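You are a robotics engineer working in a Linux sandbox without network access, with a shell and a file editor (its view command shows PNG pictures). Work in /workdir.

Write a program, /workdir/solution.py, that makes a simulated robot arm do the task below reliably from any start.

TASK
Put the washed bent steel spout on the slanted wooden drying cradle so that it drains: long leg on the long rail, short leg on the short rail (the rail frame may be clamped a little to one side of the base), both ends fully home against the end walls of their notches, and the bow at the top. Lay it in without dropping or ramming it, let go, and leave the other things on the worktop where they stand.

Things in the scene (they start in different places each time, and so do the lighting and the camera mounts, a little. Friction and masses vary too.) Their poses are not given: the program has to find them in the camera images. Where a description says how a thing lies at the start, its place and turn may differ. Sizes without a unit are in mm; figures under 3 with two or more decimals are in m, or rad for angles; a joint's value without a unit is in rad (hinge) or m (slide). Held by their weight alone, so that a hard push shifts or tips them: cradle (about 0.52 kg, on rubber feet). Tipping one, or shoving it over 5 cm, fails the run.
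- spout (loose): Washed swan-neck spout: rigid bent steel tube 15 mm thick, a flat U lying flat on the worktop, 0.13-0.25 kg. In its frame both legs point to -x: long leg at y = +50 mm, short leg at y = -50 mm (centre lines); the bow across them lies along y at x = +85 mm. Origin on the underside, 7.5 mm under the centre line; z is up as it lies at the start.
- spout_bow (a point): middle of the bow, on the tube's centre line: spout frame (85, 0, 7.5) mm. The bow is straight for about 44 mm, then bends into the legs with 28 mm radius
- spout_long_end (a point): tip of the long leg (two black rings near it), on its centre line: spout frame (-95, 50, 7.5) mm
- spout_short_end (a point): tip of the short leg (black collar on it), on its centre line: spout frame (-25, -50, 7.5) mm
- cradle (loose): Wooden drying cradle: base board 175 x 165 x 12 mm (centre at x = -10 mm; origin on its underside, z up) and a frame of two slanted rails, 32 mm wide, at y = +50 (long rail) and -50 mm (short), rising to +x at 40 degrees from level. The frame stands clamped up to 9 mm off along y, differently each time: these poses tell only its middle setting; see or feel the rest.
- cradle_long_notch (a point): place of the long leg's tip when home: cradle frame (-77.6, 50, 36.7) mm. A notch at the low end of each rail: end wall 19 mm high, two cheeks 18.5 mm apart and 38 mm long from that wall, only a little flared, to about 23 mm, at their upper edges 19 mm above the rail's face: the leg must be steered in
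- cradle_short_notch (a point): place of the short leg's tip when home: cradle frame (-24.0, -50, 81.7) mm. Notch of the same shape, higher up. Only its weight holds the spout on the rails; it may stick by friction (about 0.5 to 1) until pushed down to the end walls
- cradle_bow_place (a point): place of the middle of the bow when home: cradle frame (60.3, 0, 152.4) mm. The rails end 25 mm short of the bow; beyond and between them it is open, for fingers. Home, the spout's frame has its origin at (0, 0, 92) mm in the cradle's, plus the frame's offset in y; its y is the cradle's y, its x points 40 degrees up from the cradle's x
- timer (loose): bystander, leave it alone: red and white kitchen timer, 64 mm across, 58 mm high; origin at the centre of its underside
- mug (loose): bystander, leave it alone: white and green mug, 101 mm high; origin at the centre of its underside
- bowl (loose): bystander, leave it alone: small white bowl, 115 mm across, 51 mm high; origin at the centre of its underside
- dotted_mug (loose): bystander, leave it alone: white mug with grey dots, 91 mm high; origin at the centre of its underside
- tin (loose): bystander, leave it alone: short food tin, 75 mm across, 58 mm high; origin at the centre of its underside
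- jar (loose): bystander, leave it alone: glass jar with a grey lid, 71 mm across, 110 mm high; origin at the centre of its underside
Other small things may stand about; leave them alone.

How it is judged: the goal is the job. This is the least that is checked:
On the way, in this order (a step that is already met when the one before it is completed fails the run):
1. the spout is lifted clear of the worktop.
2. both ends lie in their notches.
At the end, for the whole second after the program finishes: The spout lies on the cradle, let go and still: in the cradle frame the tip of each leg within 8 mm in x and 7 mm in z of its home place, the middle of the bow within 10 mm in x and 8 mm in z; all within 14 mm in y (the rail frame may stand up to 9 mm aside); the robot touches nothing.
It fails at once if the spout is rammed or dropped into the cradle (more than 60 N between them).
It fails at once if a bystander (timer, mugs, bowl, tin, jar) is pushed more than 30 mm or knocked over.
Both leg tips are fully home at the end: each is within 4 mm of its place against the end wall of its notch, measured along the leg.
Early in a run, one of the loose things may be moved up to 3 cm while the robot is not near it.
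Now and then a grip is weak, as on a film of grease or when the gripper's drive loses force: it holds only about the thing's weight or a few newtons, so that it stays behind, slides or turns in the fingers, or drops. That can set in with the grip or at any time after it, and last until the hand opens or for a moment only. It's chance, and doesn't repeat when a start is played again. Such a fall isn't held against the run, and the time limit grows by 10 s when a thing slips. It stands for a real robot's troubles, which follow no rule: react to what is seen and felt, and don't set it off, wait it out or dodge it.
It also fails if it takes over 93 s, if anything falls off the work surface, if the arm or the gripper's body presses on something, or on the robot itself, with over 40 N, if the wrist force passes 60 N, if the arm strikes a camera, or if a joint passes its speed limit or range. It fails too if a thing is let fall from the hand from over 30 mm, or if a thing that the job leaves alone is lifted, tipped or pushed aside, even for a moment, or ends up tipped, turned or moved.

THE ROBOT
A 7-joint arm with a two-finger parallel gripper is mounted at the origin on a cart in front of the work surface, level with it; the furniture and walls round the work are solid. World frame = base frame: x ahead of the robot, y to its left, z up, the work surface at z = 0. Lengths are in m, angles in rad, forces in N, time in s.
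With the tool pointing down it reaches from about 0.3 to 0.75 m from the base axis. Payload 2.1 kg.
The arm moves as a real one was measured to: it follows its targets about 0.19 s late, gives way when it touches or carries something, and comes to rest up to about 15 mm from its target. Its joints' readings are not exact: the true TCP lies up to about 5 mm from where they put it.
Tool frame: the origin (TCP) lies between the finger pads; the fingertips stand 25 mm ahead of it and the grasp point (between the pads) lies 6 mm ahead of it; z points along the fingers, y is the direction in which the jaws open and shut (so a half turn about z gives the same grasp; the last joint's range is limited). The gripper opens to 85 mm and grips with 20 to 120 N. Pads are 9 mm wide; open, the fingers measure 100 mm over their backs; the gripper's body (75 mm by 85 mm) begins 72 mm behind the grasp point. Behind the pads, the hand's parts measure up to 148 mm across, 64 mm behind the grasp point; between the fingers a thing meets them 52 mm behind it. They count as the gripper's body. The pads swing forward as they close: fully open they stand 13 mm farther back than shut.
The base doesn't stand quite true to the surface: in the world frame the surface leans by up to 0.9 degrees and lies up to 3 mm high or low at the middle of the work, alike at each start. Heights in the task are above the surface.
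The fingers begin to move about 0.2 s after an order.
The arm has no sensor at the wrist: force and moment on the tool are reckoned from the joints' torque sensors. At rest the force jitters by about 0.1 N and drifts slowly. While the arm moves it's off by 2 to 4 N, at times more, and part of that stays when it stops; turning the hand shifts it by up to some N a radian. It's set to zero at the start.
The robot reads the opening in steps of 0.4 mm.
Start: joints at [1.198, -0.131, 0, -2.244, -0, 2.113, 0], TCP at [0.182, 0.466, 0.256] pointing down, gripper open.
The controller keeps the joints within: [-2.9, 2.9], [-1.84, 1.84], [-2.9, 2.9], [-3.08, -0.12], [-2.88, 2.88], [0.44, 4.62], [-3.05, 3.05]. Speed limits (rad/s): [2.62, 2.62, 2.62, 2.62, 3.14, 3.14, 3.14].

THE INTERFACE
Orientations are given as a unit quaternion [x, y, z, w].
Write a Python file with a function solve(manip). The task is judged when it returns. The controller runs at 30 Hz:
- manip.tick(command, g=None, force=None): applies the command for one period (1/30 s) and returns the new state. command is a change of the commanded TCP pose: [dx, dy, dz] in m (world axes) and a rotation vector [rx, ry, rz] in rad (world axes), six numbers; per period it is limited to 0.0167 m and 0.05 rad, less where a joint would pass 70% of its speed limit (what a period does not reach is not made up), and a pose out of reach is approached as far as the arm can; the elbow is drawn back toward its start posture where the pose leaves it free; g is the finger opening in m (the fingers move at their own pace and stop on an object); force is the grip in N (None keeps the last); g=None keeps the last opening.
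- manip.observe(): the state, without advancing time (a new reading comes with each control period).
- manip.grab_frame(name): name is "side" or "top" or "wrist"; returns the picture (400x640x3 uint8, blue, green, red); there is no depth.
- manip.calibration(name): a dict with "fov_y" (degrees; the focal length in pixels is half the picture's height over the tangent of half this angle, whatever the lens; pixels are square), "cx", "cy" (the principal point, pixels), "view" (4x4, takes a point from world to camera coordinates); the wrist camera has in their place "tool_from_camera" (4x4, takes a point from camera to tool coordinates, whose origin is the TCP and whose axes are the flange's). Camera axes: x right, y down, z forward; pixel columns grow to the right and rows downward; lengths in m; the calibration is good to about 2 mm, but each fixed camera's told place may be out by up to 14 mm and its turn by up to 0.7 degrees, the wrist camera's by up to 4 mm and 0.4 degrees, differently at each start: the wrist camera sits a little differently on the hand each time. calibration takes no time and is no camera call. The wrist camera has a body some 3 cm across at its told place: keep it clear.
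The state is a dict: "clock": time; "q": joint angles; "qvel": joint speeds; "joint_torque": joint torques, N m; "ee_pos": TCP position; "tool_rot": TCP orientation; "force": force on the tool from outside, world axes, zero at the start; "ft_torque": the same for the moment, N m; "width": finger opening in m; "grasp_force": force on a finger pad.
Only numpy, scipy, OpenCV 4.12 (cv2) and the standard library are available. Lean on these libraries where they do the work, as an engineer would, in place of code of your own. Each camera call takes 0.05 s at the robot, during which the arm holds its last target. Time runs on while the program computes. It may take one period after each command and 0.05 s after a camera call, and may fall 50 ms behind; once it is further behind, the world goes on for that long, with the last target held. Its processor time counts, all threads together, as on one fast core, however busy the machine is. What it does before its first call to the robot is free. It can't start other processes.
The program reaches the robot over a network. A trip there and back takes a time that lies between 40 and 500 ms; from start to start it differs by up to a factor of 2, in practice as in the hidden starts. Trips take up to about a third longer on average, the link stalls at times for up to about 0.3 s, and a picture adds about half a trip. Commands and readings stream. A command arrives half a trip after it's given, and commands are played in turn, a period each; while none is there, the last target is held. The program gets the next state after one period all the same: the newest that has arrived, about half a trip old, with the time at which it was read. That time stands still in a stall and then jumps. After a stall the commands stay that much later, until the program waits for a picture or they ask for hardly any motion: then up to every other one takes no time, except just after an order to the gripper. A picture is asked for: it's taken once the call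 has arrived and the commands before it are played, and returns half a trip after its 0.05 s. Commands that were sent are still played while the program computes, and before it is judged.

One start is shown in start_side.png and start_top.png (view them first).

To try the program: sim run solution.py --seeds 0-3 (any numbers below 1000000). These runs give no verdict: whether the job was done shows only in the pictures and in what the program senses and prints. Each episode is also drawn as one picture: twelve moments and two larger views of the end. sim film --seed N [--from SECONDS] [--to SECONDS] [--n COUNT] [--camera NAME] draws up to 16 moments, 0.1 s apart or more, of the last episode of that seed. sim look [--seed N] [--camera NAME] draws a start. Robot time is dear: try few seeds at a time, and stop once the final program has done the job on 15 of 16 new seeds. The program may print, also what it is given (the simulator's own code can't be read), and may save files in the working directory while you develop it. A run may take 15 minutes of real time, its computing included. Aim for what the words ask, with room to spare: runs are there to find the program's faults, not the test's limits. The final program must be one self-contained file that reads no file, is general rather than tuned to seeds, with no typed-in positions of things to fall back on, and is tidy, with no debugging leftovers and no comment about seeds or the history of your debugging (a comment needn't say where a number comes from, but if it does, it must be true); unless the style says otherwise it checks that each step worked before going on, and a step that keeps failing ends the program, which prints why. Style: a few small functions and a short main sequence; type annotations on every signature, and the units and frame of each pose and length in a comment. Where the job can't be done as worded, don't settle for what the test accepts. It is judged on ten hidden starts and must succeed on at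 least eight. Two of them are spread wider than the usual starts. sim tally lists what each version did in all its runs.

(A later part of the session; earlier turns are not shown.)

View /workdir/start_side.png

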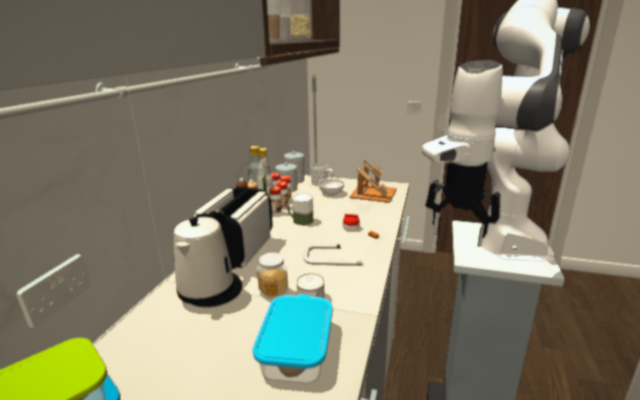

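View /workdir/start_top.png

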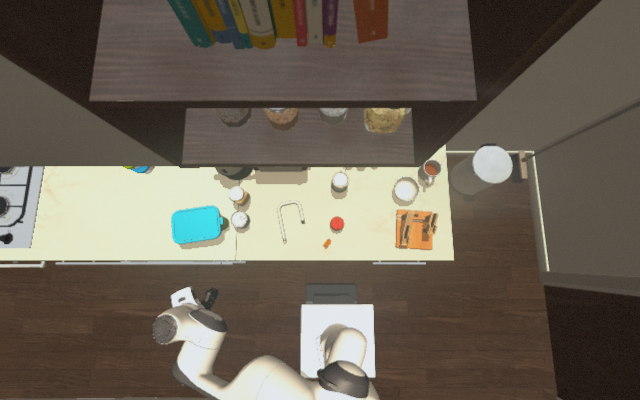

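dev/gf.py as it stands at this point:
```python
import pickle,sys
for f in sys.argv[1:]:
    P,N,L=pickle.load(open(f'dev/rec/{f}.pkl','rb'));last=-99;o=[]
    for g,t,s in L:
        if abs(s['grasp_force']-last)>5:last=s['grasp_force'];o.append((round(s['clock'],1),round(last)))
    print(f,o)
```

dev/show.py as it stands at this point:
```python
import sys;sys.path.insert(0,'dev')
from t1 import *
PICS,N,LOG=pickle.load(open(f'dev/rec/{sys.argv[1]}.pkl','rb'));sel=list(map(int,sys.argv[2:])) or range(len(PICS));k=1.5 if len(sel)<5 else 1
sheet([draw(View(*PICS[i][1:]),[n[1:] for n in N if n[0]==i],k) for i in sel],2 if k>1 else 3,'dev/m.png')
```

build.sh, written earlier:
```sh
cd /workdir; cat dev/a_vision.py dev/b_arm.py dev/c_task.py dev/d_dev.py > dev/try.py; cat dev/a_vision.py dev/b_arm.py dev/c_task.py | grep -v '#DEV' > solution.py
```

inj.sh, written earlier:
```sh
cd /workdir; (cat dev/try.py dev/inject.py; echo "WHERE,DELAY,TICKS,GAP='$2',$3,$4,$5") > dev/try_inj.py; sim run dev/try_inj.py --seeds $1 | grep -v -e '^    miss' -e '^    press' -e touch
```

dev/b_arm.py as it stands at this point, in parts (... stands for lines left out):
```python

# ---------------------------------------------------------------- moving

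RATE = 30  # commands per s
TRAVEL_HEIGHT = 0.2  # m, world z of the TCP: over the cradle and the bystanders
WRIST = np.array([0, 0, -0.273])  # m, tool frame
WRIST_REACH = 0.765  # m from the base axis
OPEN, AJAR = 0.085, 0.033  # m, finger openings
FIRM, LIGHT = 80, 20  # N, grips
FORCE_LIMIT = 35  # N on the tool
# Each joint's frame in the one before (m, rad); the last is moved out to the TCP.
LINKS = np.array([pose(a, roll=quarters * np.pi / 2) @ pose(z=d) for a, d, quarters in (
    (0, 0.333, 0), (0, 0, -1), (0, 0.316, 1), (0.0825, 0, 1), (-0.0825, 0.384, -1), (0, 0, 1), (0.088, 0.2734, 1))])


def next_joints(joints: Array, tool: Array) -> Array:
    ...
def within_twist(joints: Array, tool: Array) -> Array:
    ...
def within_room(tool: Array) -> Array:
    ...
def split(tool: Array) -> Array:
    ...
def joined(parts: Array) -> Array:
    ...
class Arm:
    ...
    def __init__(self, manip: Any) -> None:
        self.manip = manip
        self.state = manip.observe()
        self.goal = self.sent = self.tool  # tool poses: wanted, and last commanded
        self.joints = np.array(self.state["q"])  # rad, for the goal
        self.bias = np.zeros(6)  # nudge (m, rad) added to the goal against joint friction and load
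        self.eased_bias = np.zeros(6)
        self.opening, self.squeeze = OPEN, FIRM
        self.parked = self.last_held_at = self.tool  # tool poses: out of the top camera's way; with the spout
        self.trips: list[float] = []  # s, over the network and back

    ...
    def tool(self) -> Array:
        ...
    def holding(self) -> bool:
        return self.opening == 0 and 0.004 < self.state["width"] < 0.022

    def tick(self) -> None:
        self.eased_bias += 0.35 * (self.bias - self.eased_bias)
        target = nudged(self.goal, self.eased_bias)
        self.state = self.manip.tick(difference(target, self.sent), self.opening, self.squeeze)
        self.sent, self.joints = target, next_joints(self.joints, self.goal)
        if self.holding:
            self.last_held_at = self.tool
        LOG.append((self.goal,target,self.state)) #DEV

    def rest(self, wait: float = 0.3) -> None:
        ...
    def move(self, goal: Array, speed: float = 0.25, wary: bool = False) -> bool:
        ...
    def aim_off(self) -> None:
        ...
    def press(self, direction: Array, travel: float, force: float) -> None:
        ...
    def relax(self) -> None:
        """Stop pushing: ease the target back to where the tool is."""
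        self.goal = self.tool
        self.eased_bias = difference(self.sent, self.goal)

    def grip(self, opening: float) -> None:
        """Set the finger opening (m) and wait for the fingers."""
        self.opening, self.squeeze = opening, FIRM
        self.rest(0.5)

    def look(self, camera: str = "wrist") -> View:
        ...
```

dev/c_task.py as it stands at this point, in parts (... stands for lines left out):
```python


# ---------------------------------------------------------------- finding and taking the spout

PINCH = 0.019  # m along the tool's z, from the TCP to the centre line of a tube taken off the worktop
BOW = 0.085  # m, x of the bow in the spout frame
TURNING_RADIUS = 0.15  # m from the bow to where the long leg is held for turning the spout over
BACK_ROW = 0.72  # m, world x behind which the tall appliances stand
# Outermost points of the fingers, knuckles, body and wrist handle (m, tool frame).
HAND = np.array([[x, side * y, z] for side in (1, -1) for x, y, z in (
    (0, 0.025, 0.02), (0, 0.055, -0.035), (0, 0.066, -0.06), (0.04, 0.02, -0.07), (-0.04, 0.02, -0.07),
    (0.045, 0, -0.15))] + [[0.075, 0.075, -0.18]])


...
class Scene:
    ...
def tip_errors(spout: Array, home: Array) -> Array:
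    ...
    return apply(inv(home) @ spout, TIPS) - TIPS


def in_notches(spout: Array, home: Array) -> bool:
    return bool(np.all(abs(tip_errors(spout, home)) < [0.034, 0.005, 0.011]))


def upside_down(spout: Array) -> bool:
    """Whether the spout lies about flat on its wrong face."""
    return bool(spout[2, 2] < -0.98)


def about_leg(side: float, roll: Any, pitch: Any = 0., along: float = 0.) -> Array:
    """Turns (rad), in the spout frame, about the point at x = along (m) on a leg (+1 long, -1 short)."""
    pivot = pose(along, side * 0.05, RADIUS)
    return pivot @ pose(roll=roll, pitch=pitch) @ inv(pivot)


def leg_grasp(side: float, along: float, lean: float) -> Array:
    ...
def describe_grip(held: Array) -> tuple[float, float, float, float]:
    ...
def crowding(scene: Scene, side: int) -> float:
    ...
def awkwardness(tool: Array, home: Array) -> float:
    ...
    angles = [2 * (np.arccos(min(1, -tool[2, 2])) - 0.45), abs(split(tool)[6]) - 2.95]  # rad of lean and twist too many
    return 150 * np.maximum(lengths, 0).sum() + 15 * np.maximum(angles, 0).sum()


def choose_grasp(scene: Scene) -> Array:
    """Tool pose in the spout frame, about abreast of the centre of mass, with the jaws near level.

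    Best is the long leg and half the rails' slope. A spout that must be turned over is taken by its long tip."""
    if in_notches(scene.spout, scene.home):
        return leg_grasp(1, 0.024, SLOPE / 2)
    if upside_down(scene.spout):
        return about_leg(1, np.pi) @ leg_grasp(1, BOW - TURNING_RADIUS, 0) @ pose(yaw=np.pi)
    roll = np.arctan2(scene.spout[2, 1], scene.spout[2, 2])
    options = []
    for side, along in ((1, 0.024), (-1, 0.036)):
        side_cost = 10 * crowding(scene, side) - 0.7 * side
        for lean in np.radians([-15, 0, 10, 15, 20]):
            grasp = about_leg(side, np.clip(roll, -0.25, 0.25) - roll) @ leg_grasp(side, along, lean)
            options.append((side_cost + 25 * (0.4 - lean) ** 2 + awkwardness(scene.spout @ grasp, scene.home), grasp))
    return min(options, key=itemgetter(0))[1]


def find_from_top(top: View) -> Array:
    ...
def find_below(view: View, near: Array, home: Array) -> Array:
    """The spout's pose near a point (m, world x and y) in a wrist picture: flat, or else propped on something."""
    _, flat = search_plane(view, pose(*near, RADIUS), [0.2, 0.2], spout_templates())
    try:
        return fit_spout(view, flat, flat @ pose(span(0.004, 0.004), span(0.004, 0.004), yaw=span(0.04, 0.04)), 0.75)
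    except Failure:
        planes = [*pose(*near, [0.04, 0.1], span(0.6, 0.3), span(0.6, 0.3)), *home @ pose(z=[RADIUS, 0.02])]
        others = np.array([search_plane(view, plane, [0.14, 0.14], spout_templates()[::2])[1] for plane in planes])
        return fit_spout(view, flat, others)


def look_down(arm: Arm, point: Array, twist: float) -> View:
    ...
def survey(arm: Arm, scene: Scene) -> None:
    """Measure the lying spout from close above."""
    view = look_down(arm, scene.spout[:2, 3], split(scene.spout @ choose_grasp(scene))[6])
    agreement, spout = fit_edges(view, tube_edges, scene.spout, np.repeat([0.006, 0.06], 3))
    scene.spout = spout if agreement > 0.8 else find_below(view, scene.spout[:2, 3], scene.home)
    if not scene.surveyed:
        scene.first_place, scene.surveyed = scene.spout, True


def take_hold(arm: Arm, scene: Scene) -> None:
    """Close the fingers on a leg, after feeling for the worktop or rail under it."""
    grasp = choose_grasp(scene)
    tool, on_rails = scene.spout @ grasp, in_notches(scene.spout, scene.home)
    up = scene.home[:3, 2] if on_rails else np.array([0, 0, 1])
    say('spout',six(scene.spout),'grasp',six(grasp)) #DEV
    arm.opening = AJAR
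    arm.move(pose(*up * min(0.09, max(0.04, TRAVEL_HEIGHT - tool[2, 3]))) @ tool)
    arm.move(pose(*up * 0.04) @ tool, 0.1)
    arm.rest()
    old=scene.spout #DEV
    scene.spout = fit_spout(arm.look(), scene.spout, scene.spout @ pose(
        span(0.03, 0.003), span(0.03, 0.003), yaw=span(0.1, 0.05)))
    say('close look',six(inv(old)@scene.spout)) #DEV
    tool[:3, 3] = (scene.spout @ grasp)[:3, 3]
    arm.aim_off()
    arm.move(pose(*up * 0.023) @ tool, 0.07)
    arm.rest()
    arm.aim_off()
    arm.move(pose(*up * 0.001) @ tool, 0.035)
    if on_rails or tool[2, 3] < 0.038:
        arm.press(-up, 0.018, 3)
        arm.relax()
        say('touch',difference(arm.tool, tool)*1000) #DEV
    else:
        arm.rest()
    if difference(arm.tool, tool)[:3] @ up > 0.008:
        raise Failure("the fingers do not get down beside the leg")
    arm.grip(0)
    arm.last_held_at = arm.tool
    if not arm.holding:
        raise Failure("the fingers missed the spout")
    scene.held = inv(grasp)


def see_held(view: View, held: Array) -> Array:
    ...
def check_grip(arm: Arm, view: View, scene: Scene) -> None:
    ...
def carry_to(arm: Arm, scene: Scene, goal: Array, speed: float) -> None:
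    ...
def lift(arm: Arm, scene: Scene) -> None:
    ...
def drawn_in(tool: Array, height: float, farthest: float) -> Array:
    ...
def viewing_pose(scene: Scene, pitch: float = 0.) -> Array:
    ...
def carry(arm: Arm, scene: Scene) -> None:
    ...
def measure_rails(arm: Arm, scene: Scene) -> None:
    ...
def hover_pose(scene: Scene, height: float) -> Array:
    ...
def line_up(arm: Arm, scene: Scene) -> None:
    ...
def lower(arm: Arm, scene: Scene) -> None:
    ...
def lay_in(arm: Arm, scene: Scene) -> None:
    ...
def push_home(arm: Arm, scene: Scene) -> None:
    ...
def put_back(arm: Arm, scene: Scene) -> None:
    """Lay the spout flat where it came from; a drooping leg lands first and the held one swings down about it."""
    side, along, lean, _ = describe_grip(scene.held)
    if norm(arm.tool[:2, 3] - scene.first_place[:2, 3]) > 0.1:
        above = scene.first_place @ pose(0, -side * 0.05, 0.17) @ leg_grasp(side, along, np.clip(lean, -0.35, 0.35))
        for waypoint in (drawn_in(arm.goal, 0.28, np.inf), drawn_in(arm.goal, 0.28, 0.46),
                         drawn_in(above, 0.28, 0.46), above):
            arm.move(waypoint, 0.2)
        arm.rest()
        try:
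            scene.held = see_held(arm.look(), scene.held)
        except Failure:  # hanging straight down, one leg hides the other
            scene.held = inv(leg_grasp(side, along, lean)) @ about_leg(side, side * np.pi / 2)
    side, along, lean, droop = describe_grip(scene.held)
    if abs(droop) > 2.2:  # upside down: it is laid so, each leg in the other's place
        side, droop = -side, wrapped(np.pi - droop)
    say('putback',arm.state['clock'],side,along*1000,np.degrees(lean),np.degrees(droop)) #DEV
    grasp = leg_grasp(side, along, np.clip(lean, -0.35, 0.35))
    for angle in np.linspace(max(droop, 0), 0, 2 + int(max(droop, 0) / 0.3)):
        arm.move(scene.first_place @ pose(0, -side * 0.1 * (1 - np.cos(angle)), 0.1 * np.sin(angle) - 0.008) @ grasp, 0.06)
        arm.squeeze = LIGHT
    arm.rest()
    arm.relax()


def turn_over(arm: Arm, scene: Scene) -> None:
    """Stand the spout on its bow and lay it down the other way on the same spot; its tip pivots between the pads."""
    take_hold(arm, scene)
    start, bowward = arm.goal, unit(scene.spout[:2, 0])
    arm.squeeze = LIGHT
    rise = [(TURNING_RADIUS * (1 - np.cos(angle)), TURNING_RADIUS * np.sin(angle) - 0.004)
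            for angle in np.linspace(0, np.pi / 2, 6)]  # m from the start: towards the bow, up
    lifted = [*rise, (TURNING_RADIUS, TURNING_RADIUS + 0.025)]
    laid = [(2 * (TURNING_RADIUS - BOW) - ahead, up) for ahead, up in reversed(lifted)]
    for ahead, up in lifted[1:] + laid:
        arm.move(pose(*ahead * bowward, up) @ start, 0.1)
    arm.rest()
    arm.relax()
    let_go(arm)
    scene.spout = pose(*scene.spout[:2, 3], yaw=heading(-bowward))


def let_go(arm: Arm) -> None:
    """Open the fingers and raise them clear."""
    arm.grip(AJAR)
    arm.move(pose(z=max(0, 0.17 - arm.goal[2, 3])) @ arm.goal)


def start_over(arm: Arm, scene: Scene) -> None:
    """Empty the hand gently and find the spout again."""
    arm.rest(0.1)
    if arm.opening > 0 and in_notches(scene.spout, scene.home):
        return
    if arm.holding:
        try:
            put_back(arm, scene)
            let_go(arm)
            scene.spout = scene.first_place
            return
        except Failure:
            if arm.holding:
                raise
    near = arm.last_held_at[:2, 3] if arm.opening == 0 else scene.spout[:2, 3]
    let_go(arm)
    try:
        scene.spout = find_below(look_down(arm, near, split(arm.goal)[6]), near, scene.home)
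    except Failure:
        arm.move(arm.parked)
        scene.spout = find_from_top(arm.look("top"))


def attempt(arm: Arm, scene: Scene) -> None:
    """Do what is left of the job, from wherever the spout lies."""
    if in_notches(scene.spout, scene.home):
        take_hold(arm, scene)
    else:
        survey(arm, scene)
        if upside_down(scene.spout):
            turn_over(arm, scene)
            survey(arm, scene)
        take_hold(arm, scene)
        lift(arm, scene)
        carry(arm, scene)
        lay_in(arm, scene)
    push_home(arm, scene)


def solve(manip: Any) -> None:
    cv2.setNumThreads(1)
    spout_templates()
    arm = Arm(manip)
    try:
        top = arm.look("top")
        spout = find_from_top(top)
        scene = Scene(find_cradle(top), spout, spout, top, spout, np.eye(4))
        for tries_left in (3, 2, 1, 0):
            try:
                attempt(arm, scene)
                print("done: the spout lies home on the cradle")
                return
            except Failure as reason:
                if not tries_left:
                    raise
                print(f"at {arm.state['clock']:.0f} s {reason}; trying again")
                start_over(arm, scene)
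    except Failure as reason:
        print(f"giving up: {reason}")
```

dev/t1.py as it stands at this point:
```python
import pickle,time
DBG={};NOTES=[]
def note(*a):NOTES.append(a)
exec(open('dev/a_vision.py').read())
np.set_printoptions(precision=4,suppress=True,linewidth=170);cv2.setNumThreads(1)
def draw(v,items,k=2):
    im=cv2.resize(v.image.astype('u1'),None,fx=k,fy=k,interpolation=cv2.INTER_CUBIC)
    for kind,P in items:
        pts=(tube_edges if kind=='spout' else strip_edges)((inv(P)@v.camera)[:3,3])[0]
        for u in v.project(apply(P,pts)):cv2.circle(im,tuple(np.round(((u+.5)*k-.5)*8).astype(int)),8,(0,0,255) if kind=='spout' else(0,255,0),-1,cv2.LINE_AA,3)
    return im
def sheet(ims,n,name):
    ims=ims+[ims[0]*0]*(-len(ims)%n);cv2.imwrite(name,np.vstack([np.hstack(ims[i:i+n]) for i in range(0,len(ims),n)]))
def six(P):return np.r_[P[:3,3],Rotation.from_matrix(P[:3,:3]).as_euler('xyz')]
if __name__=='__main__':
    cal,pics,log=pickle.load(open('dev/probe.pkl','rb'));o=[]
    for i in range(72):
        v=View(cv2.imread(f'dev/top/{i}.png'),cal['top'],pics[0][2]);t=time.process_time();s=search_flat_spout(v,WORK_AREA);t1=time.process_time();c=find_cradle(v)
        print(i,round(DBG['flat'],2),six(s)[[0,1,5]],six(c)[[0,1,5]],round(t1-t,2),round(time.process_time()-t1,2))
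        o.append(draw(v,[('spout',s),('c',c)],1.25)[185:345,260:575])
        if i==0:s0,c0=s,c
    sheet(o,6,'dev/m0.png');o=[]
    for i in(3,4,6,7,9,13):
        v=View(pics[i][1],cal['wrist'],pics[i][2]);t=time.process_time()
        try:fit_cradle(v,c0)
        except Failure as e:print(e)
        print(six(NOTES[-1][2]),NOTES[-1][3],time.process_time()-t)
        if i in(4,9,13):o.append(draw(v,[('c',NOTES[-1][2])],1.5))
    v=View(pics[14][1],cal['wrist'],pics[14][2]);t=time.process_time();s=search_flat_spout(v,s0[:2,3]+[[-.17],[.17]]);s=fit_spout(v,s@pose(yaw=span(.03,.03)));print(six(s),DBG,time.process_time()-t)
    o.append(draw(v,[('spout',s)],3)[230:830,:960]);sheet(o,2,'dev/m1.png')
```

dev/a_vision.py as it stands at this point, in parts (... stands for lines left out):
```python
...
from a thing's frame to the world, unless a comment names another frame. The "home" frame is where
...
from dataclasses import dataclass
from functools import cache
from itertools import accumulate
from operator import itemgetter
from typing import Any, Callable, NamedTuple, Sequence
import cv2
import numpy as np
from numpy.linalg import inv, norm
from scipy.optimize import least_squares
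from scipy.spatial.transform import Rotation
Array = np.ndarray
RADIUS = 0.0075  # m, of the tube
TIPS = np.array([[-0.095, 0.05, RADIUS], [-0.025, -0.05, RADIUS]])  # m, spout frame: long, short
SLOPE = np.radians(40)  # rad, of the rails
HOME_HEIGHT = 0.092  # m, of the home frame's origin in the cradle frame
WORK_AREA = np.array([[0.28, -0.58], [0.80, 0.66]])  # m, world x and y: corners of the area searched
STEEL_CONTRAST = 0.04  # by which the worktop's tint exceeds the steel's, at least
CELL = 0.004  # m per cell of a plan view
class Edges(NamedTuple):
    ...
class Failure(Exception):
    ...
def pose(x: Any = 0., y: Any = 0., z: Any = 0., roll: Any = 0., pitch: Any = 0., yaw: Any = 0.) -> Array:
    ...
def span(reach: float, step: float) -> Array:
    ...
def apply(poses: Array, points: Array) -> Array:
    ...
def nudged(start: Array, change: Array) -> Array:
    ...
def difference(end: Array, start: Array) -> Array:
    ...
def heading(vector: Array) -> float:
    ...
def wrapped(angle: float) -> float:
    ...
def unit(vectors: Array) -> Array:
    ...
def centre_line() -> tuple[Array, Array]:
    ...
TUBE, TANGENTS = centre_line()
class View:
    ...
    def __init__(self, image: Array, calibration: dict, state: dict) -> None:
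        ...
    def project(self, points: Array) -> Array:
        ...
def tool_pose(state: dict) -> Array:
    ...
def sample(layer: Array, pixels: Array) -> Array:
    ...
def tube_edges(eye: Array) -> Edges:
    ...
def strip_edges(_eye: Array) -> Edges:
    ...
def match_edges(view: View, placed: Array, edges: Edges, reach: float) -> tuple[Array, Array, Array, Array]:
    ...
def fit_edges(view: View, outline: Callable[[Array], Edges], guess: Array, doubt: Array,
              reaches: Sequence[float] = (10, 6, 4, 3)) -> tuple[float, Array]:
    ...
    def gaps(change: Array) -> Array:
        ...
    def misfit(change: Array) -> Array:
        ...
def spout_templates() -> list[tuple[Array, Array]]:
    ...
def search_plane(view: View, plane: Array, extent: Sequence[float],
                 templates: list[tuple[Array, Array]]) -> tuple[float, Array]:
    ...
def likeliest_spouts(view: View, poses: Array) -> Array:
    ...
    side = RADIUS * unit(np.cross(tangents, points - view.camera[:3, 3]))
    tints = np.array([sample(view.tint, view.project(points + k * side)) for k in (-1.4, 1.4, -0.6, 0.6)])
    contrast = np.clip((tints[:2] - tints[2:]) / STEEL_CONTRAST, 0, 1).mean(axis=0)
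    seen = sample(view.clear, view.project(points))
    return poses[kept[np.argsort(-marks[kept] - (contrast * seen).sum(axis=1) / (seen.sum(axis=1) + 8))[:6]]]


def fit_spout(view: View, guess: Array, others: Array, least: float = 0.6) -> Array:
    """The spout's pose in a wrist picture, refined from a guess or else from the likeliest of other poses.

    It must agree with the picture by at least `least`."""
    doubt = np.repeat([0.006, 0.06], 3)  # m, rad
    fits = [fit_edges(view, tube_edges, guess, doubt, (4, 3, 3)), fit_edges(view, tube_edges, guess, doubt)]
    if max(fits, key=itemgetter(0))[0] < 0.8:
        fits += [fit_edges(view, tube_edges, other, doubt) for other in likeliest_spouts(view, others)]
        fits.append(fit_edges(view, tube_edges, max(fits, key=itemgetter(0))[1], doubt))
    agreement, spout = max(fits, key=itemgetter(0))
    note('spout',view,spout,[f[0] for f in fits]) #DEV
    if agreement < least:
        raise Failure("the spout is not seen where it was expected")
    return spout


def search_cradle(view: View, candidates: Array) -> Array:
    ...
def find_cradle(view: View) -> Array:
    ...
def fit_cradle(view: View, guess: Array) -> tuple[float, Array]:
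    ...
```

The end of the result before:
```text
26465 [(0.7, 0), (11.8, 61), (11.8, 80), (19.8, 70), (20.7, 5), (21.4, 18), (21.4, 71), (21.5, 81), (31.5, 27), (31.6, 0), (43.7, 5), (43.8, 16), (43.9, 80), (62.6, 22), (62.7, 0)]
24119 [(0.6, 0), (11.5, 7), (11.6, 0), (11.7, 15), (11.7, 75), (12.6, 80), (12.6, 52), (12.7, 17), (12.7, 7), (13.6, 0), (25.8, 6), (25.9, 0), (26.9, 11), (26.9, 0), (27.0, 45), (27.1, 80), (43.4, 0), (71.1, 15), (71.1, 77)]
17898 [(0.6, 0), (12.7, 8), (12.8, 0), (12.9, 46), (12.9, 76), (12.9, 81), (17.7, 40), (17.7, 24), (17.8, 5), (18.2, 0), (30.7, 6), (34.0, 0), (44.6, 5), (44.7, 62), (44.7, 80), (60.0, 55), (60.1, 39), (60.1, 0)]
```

```bash
cd /workdir; python3 - <<'E'
s=open('dev/b_arm.py').read()
s=s.replace('''OPEN, AJAR = 0.085, 0.033  # m, finger openings
FIRM, LIGHT = 80, 20  # N, grips''','''OPEN, AJAR, LOOSE, SHUT = 0.085, 0.033, 0.0133, 0.0  # m, finger openings; held loosely, the tube can pivot
GRIP = 80  # N''').replace('self.opening, self.squeeze = OPEN, FIRM','self.opening = OPEN').replace('self.opening, self.squeeze = opening, FIRM','self.opening = opening').replace('self.opening, self.squeeze)','self.opening, GRIP)').replace('self.opening == 0','self.opening < AJAR')
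s=s.replace('self.eased_bias = difference(self.sent, self.goal)','self.bias, self.eased_bias = np.zeros(6), difference(self.sent, self.goal)')
open('dev/b_arm.py','w').write(s)
s=open('dev/c_task.py').read()
s=s.replace('arm.squeeze = LIGHT','arm.opening = LOOSE').replace('arm.grip(0)','arm.grip(SHUT)').replace('arm.opening == 0','arm.opening < AJAR').replace('arm.opening > 0','arm.opening >= AJAR')
s=s.replace('''    agreement, spout = fit_edges(view, tube_edges, scene.spout, np.repeat([0.006, 0.06], 3))
    scene.spout = spout if agreement > 0.8 else find_below(view, scene.spout[:2, 3], scene.home)
''','''    agreement, spout = fit_edges(view, tube_edges, scene.spout, np.repeat([0.01, 0.03], 3))
    note('spout',view,spout,[agreement]) #DEV
    scene.spout = spout if agreement > 0.85 else find_below(view, scene.spout[:2, 3], scene.home)
''')
open('dev/c_task.py','w').write(s)
E
sh dev/build.sh
(cat dev/try.py; cat <<'E'
_att=attempt
def attempt(arm,scene):
    global attempt,choose_grasp
    cg=choose_grasp;choose_grasp=lambda s:leg_grasp(1,BOW-TURNING_RADIUS,0)@pose(yaw=np.pi)
    try:survey(arm,scene);turn_over(arm,scene)
    finally:choose_grasp=cg
    attempt=_att;print('flipped at',arm.state['clock']);_att(arm,scene)
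E
) > dev/try_flip.py; sim run dev/try_flip.py --seeds 12 | grep -v -e '^    miss'
```

```text
seed 12: ran (23.39 s, 0.33 s of it while the program computed)
  peaks (forces smoothed over 0.04 s; joint_speed as a share of its limit): {'wrist_N': 13.86, 'joint_speed': 0.33}
  printed:
      see 1 spout 0.05
      see 1 spout 1.00 1.00
    spout [566.5 197.3   3.    4.2  -0.9 -85.8] grasp [ -65.    50.    26.5 -180.     0.  -180. ]
      see 2 spout 1.00 0.98
    close look [-0.8 -2.1  2.5 -1.8  0.6  0.2]
    press 10.825 5.572 [  0.1   0.6 -10.9   0.8   1.3   0.2]
    touch [-0.1 -0.6 -5.6 -0.8 -1.3 -0.2]
    flipped at 21.6917
    ))[6])
                                                                      ~~~~~~~~~~~~^^^^^^^
      File "/workdir/dev/try_flip.py", line 555, in choose_grasp
        side_cost = 10 * crowding(scene, side) - 0.7 * side
                         ~~~~~~~~^^^^^^^^^^^^^
      File "/workdir/dev/try_flip.py", line 524, in crowding
        top, spout = scene.top, scene.top_spout @ inv(scene.first_place) @ scene.spout
                                ~~~~~~~~~~~~~~~~^~~~~~~~~~~~~~~~~~~~~~~~
    ValueError: matmul: Input operand 0 does not have enough dimensions (has 0, gufunc core with signature (n?,k),(k,m?)->(n?,m?) requires 1)
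    
    dev/rec/24119.pkl
seed 12 drawn, picture: /workdir/pics/film_17_12.png
1 run
```

```bash
cd /workdir; python3 - <<'E'
s=open('dev/a_vision.py').read()
s=s.replace('others: Array, least: float = 0.6)','others: Array, tilt: float = 0.06, least: float = 0.6)').replace('It must agree with the picture by at least `least`.','Their tilt may be out by about `tilt` rad. The result must agree with the picture by at least `least`.').replace('doubt = np.repeat([0.006, 0.06], 3)','doubt = np.array([0.006, 0.006, 0.006, tilt, tilt, 0.06])')
open('dev/a_vision.py','w').write(s)
s=open('dev/c_task.py').read()
s=s.replace('Scene(find_cradle(top), spout, spout, top, spout, np.eye(4))','Scene(find_cradle(top), spout, top, top_spout=spout, first_place=spout, held=np.eye(4))')
s=s.replace('''        return fit_spout(view, flat, flat @ pose(span(0.004, 0.004), span(0.004, 0.004), yaw=span(0.04, 0.04)), 0.75)''','''        others = flat @ pose(span(0.004, 0.004), span(0.004, 0.004), yaw=span(0.04, 0.04))
        return fit_spout(view, flat, others, tilt=0.006, least=0.8)''')
s=s.replace('np.repeat([0.01, 0.03], 3)','np.array([0.01, 0.01, 0.006, 0.006, 0.006, 0.06])')
s=s.replace('''    scene.spout = fit_spout(arm.look(), scene.spout, scene.spout @ pose(
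        span(0.03, 0.003), span(0.03, 0.003), yaw=span(0.1, 0.05)))''','''    shifted = scene.spout @ pose(span(0.036, 0.003), span(0.036, 0.003), yaw=span(0.12, 0.04))
    scene.spout = fit_spout(arm.look(), scene.spout, shifted, tilt=0.008)''')
open('dev/c_task.py','w').write(s)
E
sh dev/build.sh; tail -7 dev/try_flip.py > dev/flip_tail.py; cat dev/try.py dev/flip_tail.py > dev/try_flip.py; sim run dev/try_flip.py --seeds 12 | grep -v -e '^    miss'
```

```text
seed 12: ran (68.92 s, 5.12 s of it while the program computed)
  peaks (forces smoothed over 0.04 s; joint_speed as a share of its limit): {'wrist_N': 15.75, 'joint_speed': 0.34}
  printed:
      see 1 spout 0.13
      see 1 spout 0.99 0.85
    spout [566.2 197.4   4.6   0.2   0.1 -85.4] grasp [ -65.    50.    26.5 -180.     0.  -180. ]
      see 2 spout 0.98 0.98
    close look [-1.4 -2.2  0.3  0.6  0.3 -0. ]
    press 10.633 4.56 [ -0.9   0.2 -10.8  -0.8   1.1  -9.9]
    touch [ 0.9 -0.2 -5.7  0.8 -1.1  9.9]
    flipped at 21.5083
      see 3 spout 0.00
      see 3 spout 0.11 0.13 0.13 0.14 0.13 0.13 0.14 0.13 0.14
      see 3 spout 0.13 0.13 0.29 0.11 0.04 0.12 0.12 0.10 0.29
    at 24 s the spout is not seen where it was expected; trying again
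      see 4 spout 0.14 0.14 0.14 0.14 0.14 0.14 0.14 0.14 0.14
      see 4 spout 0.14 0.14 0.31 0.13 0.09 0.12 0.10 0.13 0.31
      see 6 spout 0.66
      see 6 spout 0.99 0.99
    spout [572.   73.1   4.5   0.    0.3 -87.6] grasp [ 42.5 -50.   25.4 180.   20.    0. ]
      see 7 spout 1.00 1.00
    close look [ 1.   0.1 -0.6  0.2  0.1  0.3]
    press 45.258 6.759 [  0.7   0.2 -12.   -4.3   3.3  -0.8]
    touch [-0.7 -0.2 -4.5  4.3 -3.3  0.8]
      see 8 spout 0.99 0.99
    grip -1.0 36.659 20.882 -0.712 [ -32.3  -49.8   37.6 -179.3   20.9   -0.2]
      see 9 cradle 1.00
      see 9 spout 0.92 0.92
    grip -1.0 37.713 21.406 -3.264 [ -32.5  -49.9   39.8 -176.8   21.4   -0.1]
    home [ 561.9 -167.8   95.2    0.2  -40.2  -19.2] 12.655
      see 10 spout 0.80 0.80
    hover [23.3 -2.3 27.1 24.4 -1.5 28.3]
      see 11 spout 0.88 0.89
    down [ 6.9 -0.1  2.   6.9 -0.1  3.6]
    press 63.717 6.329 [-18.5   5.7 -12.7  12.4  33.1  -1.2]
    pushed [-0.9  0.5 -6.7 -0.7  0.6 -4.3]
      see 12 spout 0.91 0.91
    tips from home (mm along, across, above the rails): [[1.2, 0.4, 1.7], [1.5, 0.6, -0.2]]
    done: the spout lies home on the cradle
    dev/rec/24119.pkl
seed 12 drawn, picture: /workdir/pics/film_18_12.png
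1 run
```

```bash
cd /workdir; sim film --seed 12 --from 12 --to 22 --n 16 --camera wrist
```

View /workdir/pics/part_3_12.png

```text
picture: /workdir/pics/part_3_12.png
```

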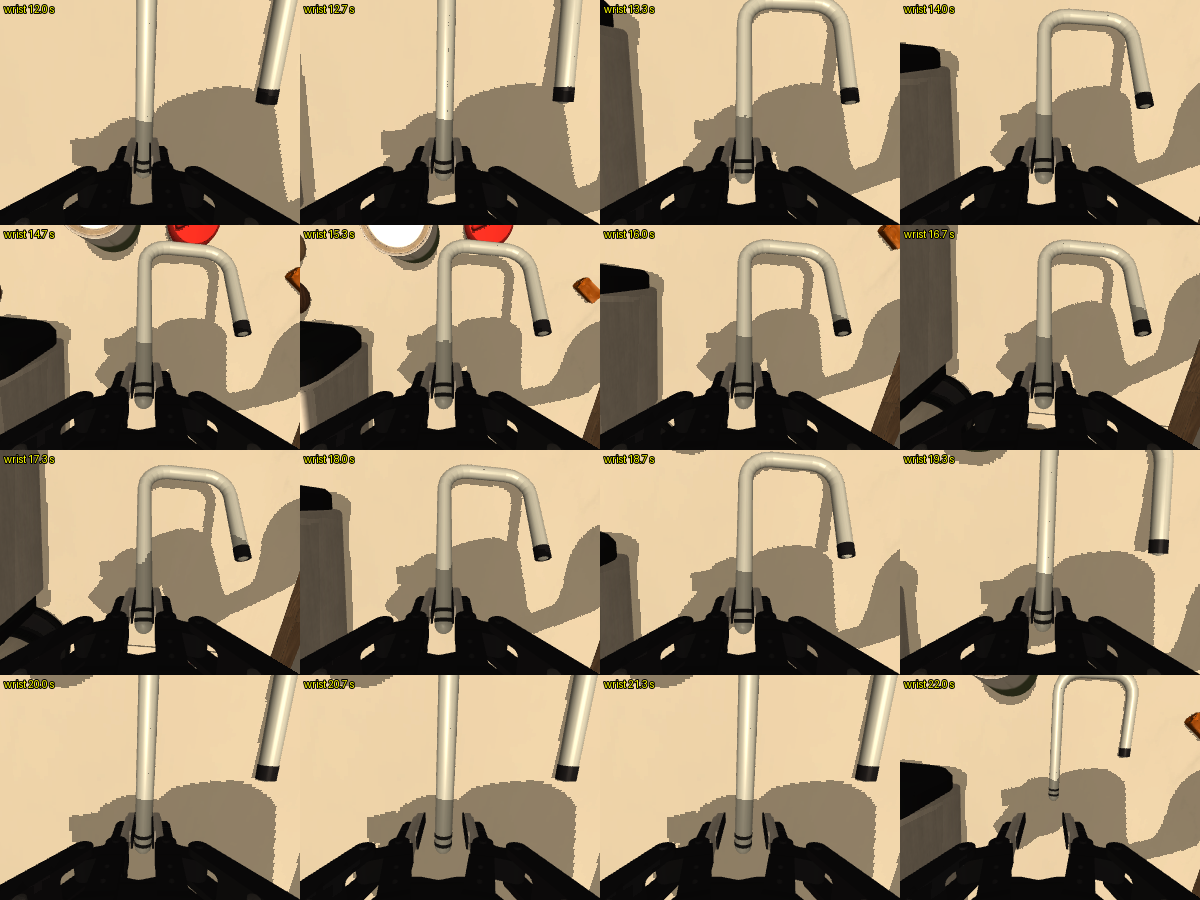

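```bash
cd /workdir; python3 - <<'E'
s=open('dev/c_task.py').read()
def cut(a,b):
    global s
    i=s.index(a);s=s[:i]+s[s.index(b,i):]
cut('def turn_over','def let_go');cut('def upside_down','def about_leg');cut('BOW = ','BACK_ROW =');cut('    if upside_down(scene.spout):\n        return','    roll = ');cut('        if upside_down(','        take_hold(');cut('    if abs(droop) > 2.2',"    say('putback")
s=s.replace(" A spout that must be turned over is taken by its long tip.","").replace("half the rails' slope.","a lean of half the rails' slope, where the surroundings allow it.")
s=s.replace('''        scene.spout = find_from_top(arm.look("top"))
''','''        scene.spout = find_from_top(arm.look("top"))
    if scene.spout[2, 2] < 0:
        raise Failure("the spout has landed upside down, and turning it over is beyond this program")
''').replace('spout_templates()[::2]','spout_templates()[:72:2]').replace('arm.press(-up, 0.018, 3)','arm.press(-up, 0.024, 3)')
s=s.replace('''        others = np.array([search_plane(view, plane, [0.14, 0.14], spout_templates()[:72:2])[1] for plane in planes])
        return fit_spout(view, flat, others)''','''        face_up = spout_templates()[:72:2]
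        propped = [search_plane(view, plane, [0.14, 0.14], face_up)[1] for plane in planes]
        return fit_spout(view, flat, np.array([*propped, *home @ pose(np.linspace(0, 0.03, 7))]))''')
open('dev/c_task.py','w').write(s)
E
sh dev/build.sh; sh dev/inj.sh 13 lower 1 25 0.02; sh dev/inj.sh 14 push_home 0 70 0.0152; sh dev/inj.sh 15 measure_rails 45 20 0.0147
```

```text
seed 13: ran (81.72 s, 1.7 s of it while the program computed)
  peaks (forces smoothed over 0.04 s; joint_speed as a share of its limit): {'wrist_N': 9.18, 'joint_speed': 0.24}
  printed:
      see 1 spout 0.17
      see 1 spout 0.79 0.80
    spout [545.2 241.3   4.   -0.1   0.2  66.6] grasp [ 30.5  50.   25.4 180.   20.    0. ]
      see 2 spout 0.95 0.93
    close look [ 0.4 -0.4  2.   0.1 -0.2 -0.3]
    at 14 s the spout slipped out of the hand; trying again
      see 4 spout 0.91 0.91
      see 5 spout 0.87
    spout [548.  243.5   4.2  -0.1   0.4  67.7] grasp [ 30.5  50.   25.4 180.   20.    0. ]
      see 6 spout 0.91 0.88
    close look [ 0.9  0.1  1.9 -0.  -0.3 -0.2]
    at 31 s the spout slipped out of the hand; trying again
      see 8 spout 0.92 0.92
      see 9 spout 0.87
    spout [550.4 244.2   3.9  -0.1   0.4  67. ] grasp [ 30.5  50.   25.4 180.   20.    0. ]
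      see 10 spout 0.90 0.86
    close look [ 0.9  0.1  2.3 -0.  -0.1 -0.3]
      see 11 spout 1.00 1.00
    grip 1.0 24.272 20.12 1.044 [ -20.7   47.6   32.3 -179.1   20.1   -0.4]
      see 12 cradle 1.00
      see 12 spout 0.80 0.80
    grip 1.0 24.436 20.165 0.642 [ -21.1   47.4   32.1 -179.4   20.2   -0.1]
    home [ 562.  -301.7   94.5    0.1  -39.9  -24.2] 23.591
      see 13 cradle 1.00
      see 13 spout 0.78 0.77 0.54 0.54 0.61 0.54 0.61 0.27 0.77
    grip 1.0 24.041 19.074 0.61 [ -21.    47.6   32.5 -179.3   19.1    0.3]
    home [ 562.4 -301.5   94.7    0.2  -40.   -24.2] -0.019
      see 14 spout 0.87 0.87
    hover [24.2 -0.4 27.4 24.7 -0.1 27.8]
      see 15 spout 0.17 0.19 0.75 0.76 0.76 0.75 0.75 0.75 0.76
    down [ 1.1 -0.2 18.6 -0.   0.   4.2]
    the legs did not go into the notches; backing off
      see 16 spout 0.17 0.20 0.85 0.85 0.85 0.85 0.85 0.49 0.86
    grip 1.0 35.913 18.12 2.168 [ -31.2   46.8   41.2 -177.6   18.1    0.8]
      see 17 cradle 1.00
      see 17 spout 0.77 0.78 0.78 0.74 0.78 0.54 0.26 0.78 0.78
    grip 1.0 35.907 17.336 1.523 [ -31.2   46.9   41.7 -178.2   17.3    0.8]
    home [ 563.3 -300.8   94.5    0.2  -39.9  -24.5] -3.323
      see 18 spout 0.87 0.88
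    hover [23.4 -1.5 27.5 23.3 -1.5 27.2]
      see 19 spout 0.75 0.75 0.75 0.28 0.75 0.75 0.75 0.75 0.75
    down [ 4.8 -0.3  3.   4.6 -0.4  1.2]
    pushed [-0.6 -0.7 -4.7 -0.5 -0.6 -1.9]
      see 20 spout 0.84 0.83
    tips from home (mm along, across, above the rails): [[0.2, 0.0, 4.5], [-0.4, -0.3, 1.9]]
    done: the spout lies home on the cradle
    dev/rec/11510.pkl
seed 13 drawn, picture: /workdir/pics/film_19_13.png
1 run
seed 14: ran (40.69 s, 0.46 s of it while the program computed)
  peaks (forces smoothed over 0.04 s; joint_speed as a share of its limit): {'wrist_N': 10.35, 'joint_speed': 0.23}
  printed:
      see 1 spout 0.12
      see 1 spout 0.23 1.00
    spout [ 518.5 -236.4    0.4   -0.1    0.3 -117.5] grasp [ 30.5  50.   25.4 180.   20.    0. ]
      see 2 spout 1.00 0.98
    close look [-0.6 -1.  -0.   0.2  0.2  0.3]
      see 3 spout 1.00 1.00
    grip 1.0 24.324 19.731 0.295 [ -20.5   49.    33.7 -179.7   19.7   -0.1]
      see 4 cradle 1.00
      see 4 spout 0.95 0.97
    grip 1.0 24.064 20.14 0.872 [ -20.9   48.6   33.1 -179.    20.1    0.5]
    home [572.7 321.2  96.9  -0.  -40.2   2. ] 8.513
      see 5 spout 0.99 0.98
    hover [23.2 -1.1 28.  23.4 -1.  28. ]
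      see 6 spout 0.94 0.95
    down [ 8.1 -1.   2.7  8.6 -0.6  3.7]
    pushed [-3.7  3.2  0.6 -4.   3.   2.1]
      see 7 spout 0.84 0.84
    tips from home (mm along, across, above the rails): [[0.0, 2.4, 3.4], [-0.2, 2.2, 2.5]]
    done: the spout lies home on the cradle
    dev/rec/33536.pkl
seed 14 drawn, picture: /workdir/pics/film_20_14.png
1 run
seed 15: ran (87.33 s, 1.05 s of it while the program computed)
  peaks (forces smoothed over 0.04 s; joint_speed as a share of its limit): {'wrist_N': 11.35, 'joint_speed': 0.38}
  printed:
      see 1 spout 0.04
      see 1 spout 1.00 1.00
    spout [ 612.9 -230.7    3.1   -0.     0.3   96.4] grasp [ 30.5  50.   25.4 180.   20.    0. ]
      see 2 spout 0.98 0.98
    close look [ 1.1 -1.2  1.8 -0.3 -0.2 -0. ]
    at 16 s the spout slipped out of the hand; trying again
      see 4 spout 1.00 1.00
      see 5 spout 1.00
    spout [ 622.3 -231.     4.    -0.2    0.5   97. ] grasp [ 30.5  50.   25.4 180.   20.    0. ]
      see 6 spout 0.99 0.99
    close look [ 0.8 -0.6  1.1 -0.2 -0.2  0.1]
      see 7 spout 0.61 1.00
    grip 1.0 25.336 20.626 0.37 [ -21.9   53.5   31.6 -179.8   20.6   -0.5]
      see 8 cradle 1.00
      see 8 spout 0.08 0.07 0.99 0.99 0.99 0.25 0.08 0.08 0.99
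    grip 1.0 26.333 18.932 22.764 [ -20.9   43.8   52.7 -155.3   18.8    5.9]
    at 41 s the spout lies askew in the fingers; trying again
      see 9 spout 1.00 1.00
    putback 47.817 1.0 26.034 19.152 23.08
      see 10 spout 1.00
    spout [ 617.  -233.9    3.9   -0.1    0.5   93. ] grasp [ 30.5  50.   25.4 180.   20.    0. ]
      see 11 spout 0.99 0.99
    close look [ 0.6 -0.7  1.2 -0.3 -0.2 -0. ]
      see 12 spout 0.62 0.63 1.00 1.00 1.00 1.00 1.00 1.00 1.00
    grip 1.0 25.11 20.511 0.118 [-21.7  53.5  31.5 179.9  20.5  -0.5]
      see 13 cradle 1.00
      see 13 spout 0.82 0.82
    grip 1.0 25.35 20.229 -0.082 [-22.2  53.5  31.8 179.9  20.2  -0.2]
    home [566.  221.1  97.4  -0.1 -40.2  -3.4] 15.973
      see 14 spout 1.00 1.00
    hover [24.   0.  26.7 24.3  0.2 27.4]
      see 15 spout 0.89 0.89
    down [7.8 0.3 2.5 7.8 0.3 3.5]
    pushed [-1.6  2.5  0.  -1.5  2.6  1.7]
      see 16 spout 0.93 0.92
    tips from home (mm along, across, above the rails): [[-1.3, 1.8, 1.3], [-0.7, 2.2, 3.3]]
    done: the spout lies home on the cradle
    dev/rec/89715.pkl
seed 15 drawn, picture: /workdir/pics/film_21_15.png
1 run
```

```bash
cd /workdir; python3 dev/gf.py 11510 89715 33536; python3 - <<'E'
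import pickle,numpy as np
np.set_printoptions(precision=1,suppress=True)
for f,a,b in((11510,10.3,14),(11510,28,30.5),(89715,12.8,15.6)):
  P,N,LOG=pickle.load(open(f'dev/rec/{f}.pkl','rb'));print([round(p[3]['clock'],1) for p in P])
  for g,t,s in LOG[::4]:
    if a<s['clock']<b: print(round(s['clock'],2),g[:3,3]*1000,s['ee_pos']*1000,s['force'],round(s['width'],4),round(s['grasp_force']))
E
python3 dev/show.py 11510 1 2 13 15 19 20
```

View /workdir/dev/m.png

```text
11510 [(0.6, 0), (11.7, 31), (11.7, 77), (13.1, 18), (13.3, 0), (28.5, 15), (28.5, 76), (28.7, 17), (28.8, 12), (29.5, 1), (45.1, 16), (45.2, 76), (61.3, 39), (61.3, 0), (62.2, 7), (62.2, 61), (62.2, 80), (77.5, 29), (77.6, 0)]
89715 [(0.6, 0), (13.9, 61), (13.9, 80), (14.1, 71), (14.2, 12), (15.2, 0), (30.9, 15), (30.9, 61), (30.9, 80), (39.6, 69), (39.6, 12), (39.7, 3), (41.0, 79), (50.9, 57), (50.9, 25), (51.0, 19), (52.4, 3), (63.8, 30), (63.8, 61), (63.8, 80), (82.9, 39), (83.0, 0)]
33536 [(0.6, 0), (13.8, 5), (14.6, 16), (14.6, 77), (31.2, 82), (33.1, 41), (33.2, 4), (35.4, 52), (35.5, 80), (36.1, 39), (36.1, 0)]
[0.4, 4.1, 7.5, 13.9, 18.5, 20.4, 24.1, 30.6, 35.3, 37.5, 40.9, 47.2, 54.4, 56.5, 60.6, 63.2, 65.9, 68.3, 72.3, 74.8, 80.1]
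10.32 [512.2 289.6  10. ] [511.9 289.5  26.6] [1.4 2.9 0.1] 0.0329 0
10.5 [512.2 289.6   9.3] [512.1 289.7  26.1] [-1.4  0.7  6.4] 0.0329 3
10.62 [512.2 289.6   9.3] [512.1 289.7  26. ] [-1.3  0.4  6.6] 0.0329 3
10.8 [512.2 289.6   9.3] [512.  289.7  25.9] [-0.8  0.8  8. ] 0.0329 4
10.88 [512.2 289.6   9.3] [512.  289.7  25.8] [-0.6  1.2  9. ] 0.0329 4
11.09 [512.  289.7  25.8] [512.  289.7  25.8] [-0.6  1.4  9.4] 0.0329 4
11.22 [512.  289.7  25.8] [512.  289.7  25.8] [-0.6  1.4  9.5] 0.0329 4
11.31 [512.  289.7  25.8] [512.  289.7  25.8] [-0.6  1.5  9.4] 0.0329 4
11.41 [512.  289.7  25.8] [512.  289.7  25.8] [-0.6  1.5  9.5] 0.0329 4
11.52 [512.  289.7  25.8] [512.1 289.7  25.9] [-1.6  0.9  7.6] 0.0329 4
11.7 [512.  289.7  25.8] [514.8 288.6  27.2] [1.2 1.9 6.7] 0.0124 31
11.82 [512.  289.7  25.8] [515.2 288.7  27.5] [1.7 0.7 1.3] 0.0095 80
11.98 [512.  289.7  30. ] [515.2 288.7  27.5] [1.7 0.8 1.4] 0.0095 80
12.09 [512.  289.7  43.8] [515.2 288.7  27.5] [1.7 0.7 1.3] 0.0095 80
12.27 [512.  289.7  58.8] [515.2 288.7  27.5] [1.7 0.7 1.4] 0.0095 80
12.38 [512.  289.7  65.8] [515.2 288.7  27.5] [1.7 0.8 1.4] 0.0095 80
12.53 [512.  289.7  65.8] [515.3 289.   28. ] [ 1.1  1.3 -2.3] 0.0095 80
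12.68 [512.  289.7  65.8] [515.7 290.6  32.8] [ 1.2  1.4 -3. ] 0.0095 79
12.82 [512.  289.7  65.8] [516.  291.5  45.6] [ 1.4  1.5 -1.5] 0.0095 79
12.95 [512.  289.7  65.8] [516.9 292.3  56.9] [ 1.5  2.4 -0.9] 0.0095 80
13.04 [512.  289.7  65.8] [517.4 292.8  60.6] [ 1.7  1.9 -0.5] 0.0095 77
13.22 [512.  289.7  65.8] [517.3 292.9  61.3] [1.  1.1 0.8] 0.0132 14
13.97 [512.  289.7  65.8] [517.2 292.8  61.4] [1.4 1.2 0.5] 0.0 0
[0.4, 4.1, 7.5, 13.9, 18.5, 20.4, 24.1, 30.6, 35.3, 37.5, 40.9, 47.2, 54.4, 56.5, 60.6, 63.2, 65.9, 68.3, 72.3, 74.8, 80.1]
28.13 [513.3 291.8  25.8] [513.3 291.8  25.8] [ 0.3  2.4 10.3] 0.0329 4
28.23 [513.3 291.8  25.8] [513.4 291.8  25.9] [0.1 1.8 9.6] 0.0329 4
28.42 [513.3 291.8  25.8] [515.8 290.9  27.2] [1.4 0.9 0.3] 0.0198 0
28.49 [513.3 291.8  25.8] [516.1 290.9  27.5] [0.7 2.  2.3] 0.0095 76
28.66 [513.3 291.8  26.3] [516.2 290.9  27.6] [0.6 2.5 2.8] 0.0092 80
28.79 [513.3 291.8  36.2] [516.1 290.9  27.4] [ 1.5  1.5 -0.3] 0.0139 12
28.93 [513.3 291.8  51.8] [516.1 290.9  27.4] [ 1.5  1.5 -0.2] 0.0139 12
29.07 [513.3 291.8  63.9] [516.1 290.9  27.4] [ 1.6  1.5 -0.3] 0.0139 12
29.19 [513.3 291.8  65.8] [516.1 290.9  27.4] [ 1.5  1.5 -0.3] 0.0139 12
29.32 [513.3 291.8  65.8] [516.4 291.1  28. ] [ 0.9  1.2 -1.7] 0.0139 12
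29.44 [513.3 291.8  65.8] [517.6 291.9  33.4] [ 1.   2.7 -1.3] 0.0139 8
29.61 [513.3 291.8  65.8] [519.4 292.8  52.5] [ 2.3  1.8 -0.5] 0.0 0
29.75 [513.3 291.8  65.8] [520.8 293.6  63.6] [1.6 2.6 1.5] 0.0 0
29.87 [513.3 291.8  65.8] [521.1 293.8  65.3] [ 1.9  1.3 -0.4] 0.0 0
[0.4, 6.0, 9.5, 16.4, 21.2, 23.4, 26.7, 33.2, 40.7, 47.8, 56.3, 59.5, 66.0, 73.2, 77.7, 80.3, 85.7]
12.94 [ 560.7 -204.7    9.2] [ 559.1 -202.9   24.3] [-6.   3.2 10.7] 0.0329 5
13.03 [ 560.7 -204.7    9.2] [ 559.1 -202.9   24.3] [-5.9  3.3 10.9] 0.0329 5
13.15 [ 559.1 -202.9   24.3] [ 559.1 -202.9   24.3] [-5.9  3.3 10.9] 0.0329 5
13.35 [ 559.1 -202.9   24.3] [ 559.1 -202.9   24.3] [-5.9  3.1 10.8] 0.0329 5
13.42 [ 559.1 -202.9   24.3] [ 559.1 -202.9   24.3] [-5.8  3.2 10.9] 0.0329 5
13.61 [ 559.1 -202.9   24.3] [ 559.1 -202.9   24.3] [-6.   3.2 10.8] 0.0329 5
13.75 [ 559.1 -202.9   24.3] [ 560.  -202.7   24.8] [0.6 1.1 3.6] 0.0296 2
13.88 [ 559.1 -202.9   24.3] [ 561.8 -202.4   25.8] [-2.2  0.6  2.9] 0.0106 61
13.97 [ 559.1 -202.9   24.3] [ 562.  -202.4   26. ] [-2.   0.9  0.7] 0.0095 80
14.1 [ 559.1 -202.9   26.2] [ 562.  -202.4   26. ] [-2.   0.4 -0.8] 0.0099 71
14.28 [ 559.1 -202.9   38.4] [ 561.8 -202.4   25.8] [-2.3  0.2 -0.8] 0.0139 12
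14.38 [ 559.1 -202.9   53.9] [ 561.8 -202.4   25.8] [-2.2  0.2 -1. ] 0.0139 12
14.51 [ 559.1 -202.9   63.8] [ 561.8 -202.4   25.8] [-2.1  0.3 -0.9] 0.0139 12
14.65 [ 559.1 -202.9   64.3] [ 561.8 -202.4   25.8] [-2.1  0.3 -0.9] 0.0139 12
14.8 [ 559.1 -202.9   64.3] [ 562.1 -202.4   26.3] [-1.7  0.1 -1.3] 0.0139 12
14.94 [ 559.1 -202.9   64.3] [ 563.6 -203.2   33.1] [-1.4 -0.1 -2.2] 0.0139 12
15.06 [ 559.1 -202.9   64.3] [ 565.2 -204.4   44.8] [-0.9  0.6 -0.8] 0.0139 11
15.22 [ 559.1 -202.9   64.3] [ 567.6 -205.2   59.2] [-1.5 -0.1  0.5] 0.0004 0
15.34 [ 559.1 -202.9   64.3] [ 568.6 -205.2   63.5] [-1.   0.5 -0.3] 0.0 0
15.47 [ 559.1 -202.9   64.3] [ 568.4 -204.7   63.3] [-1.   0.3  0.4] 0.0 0
```

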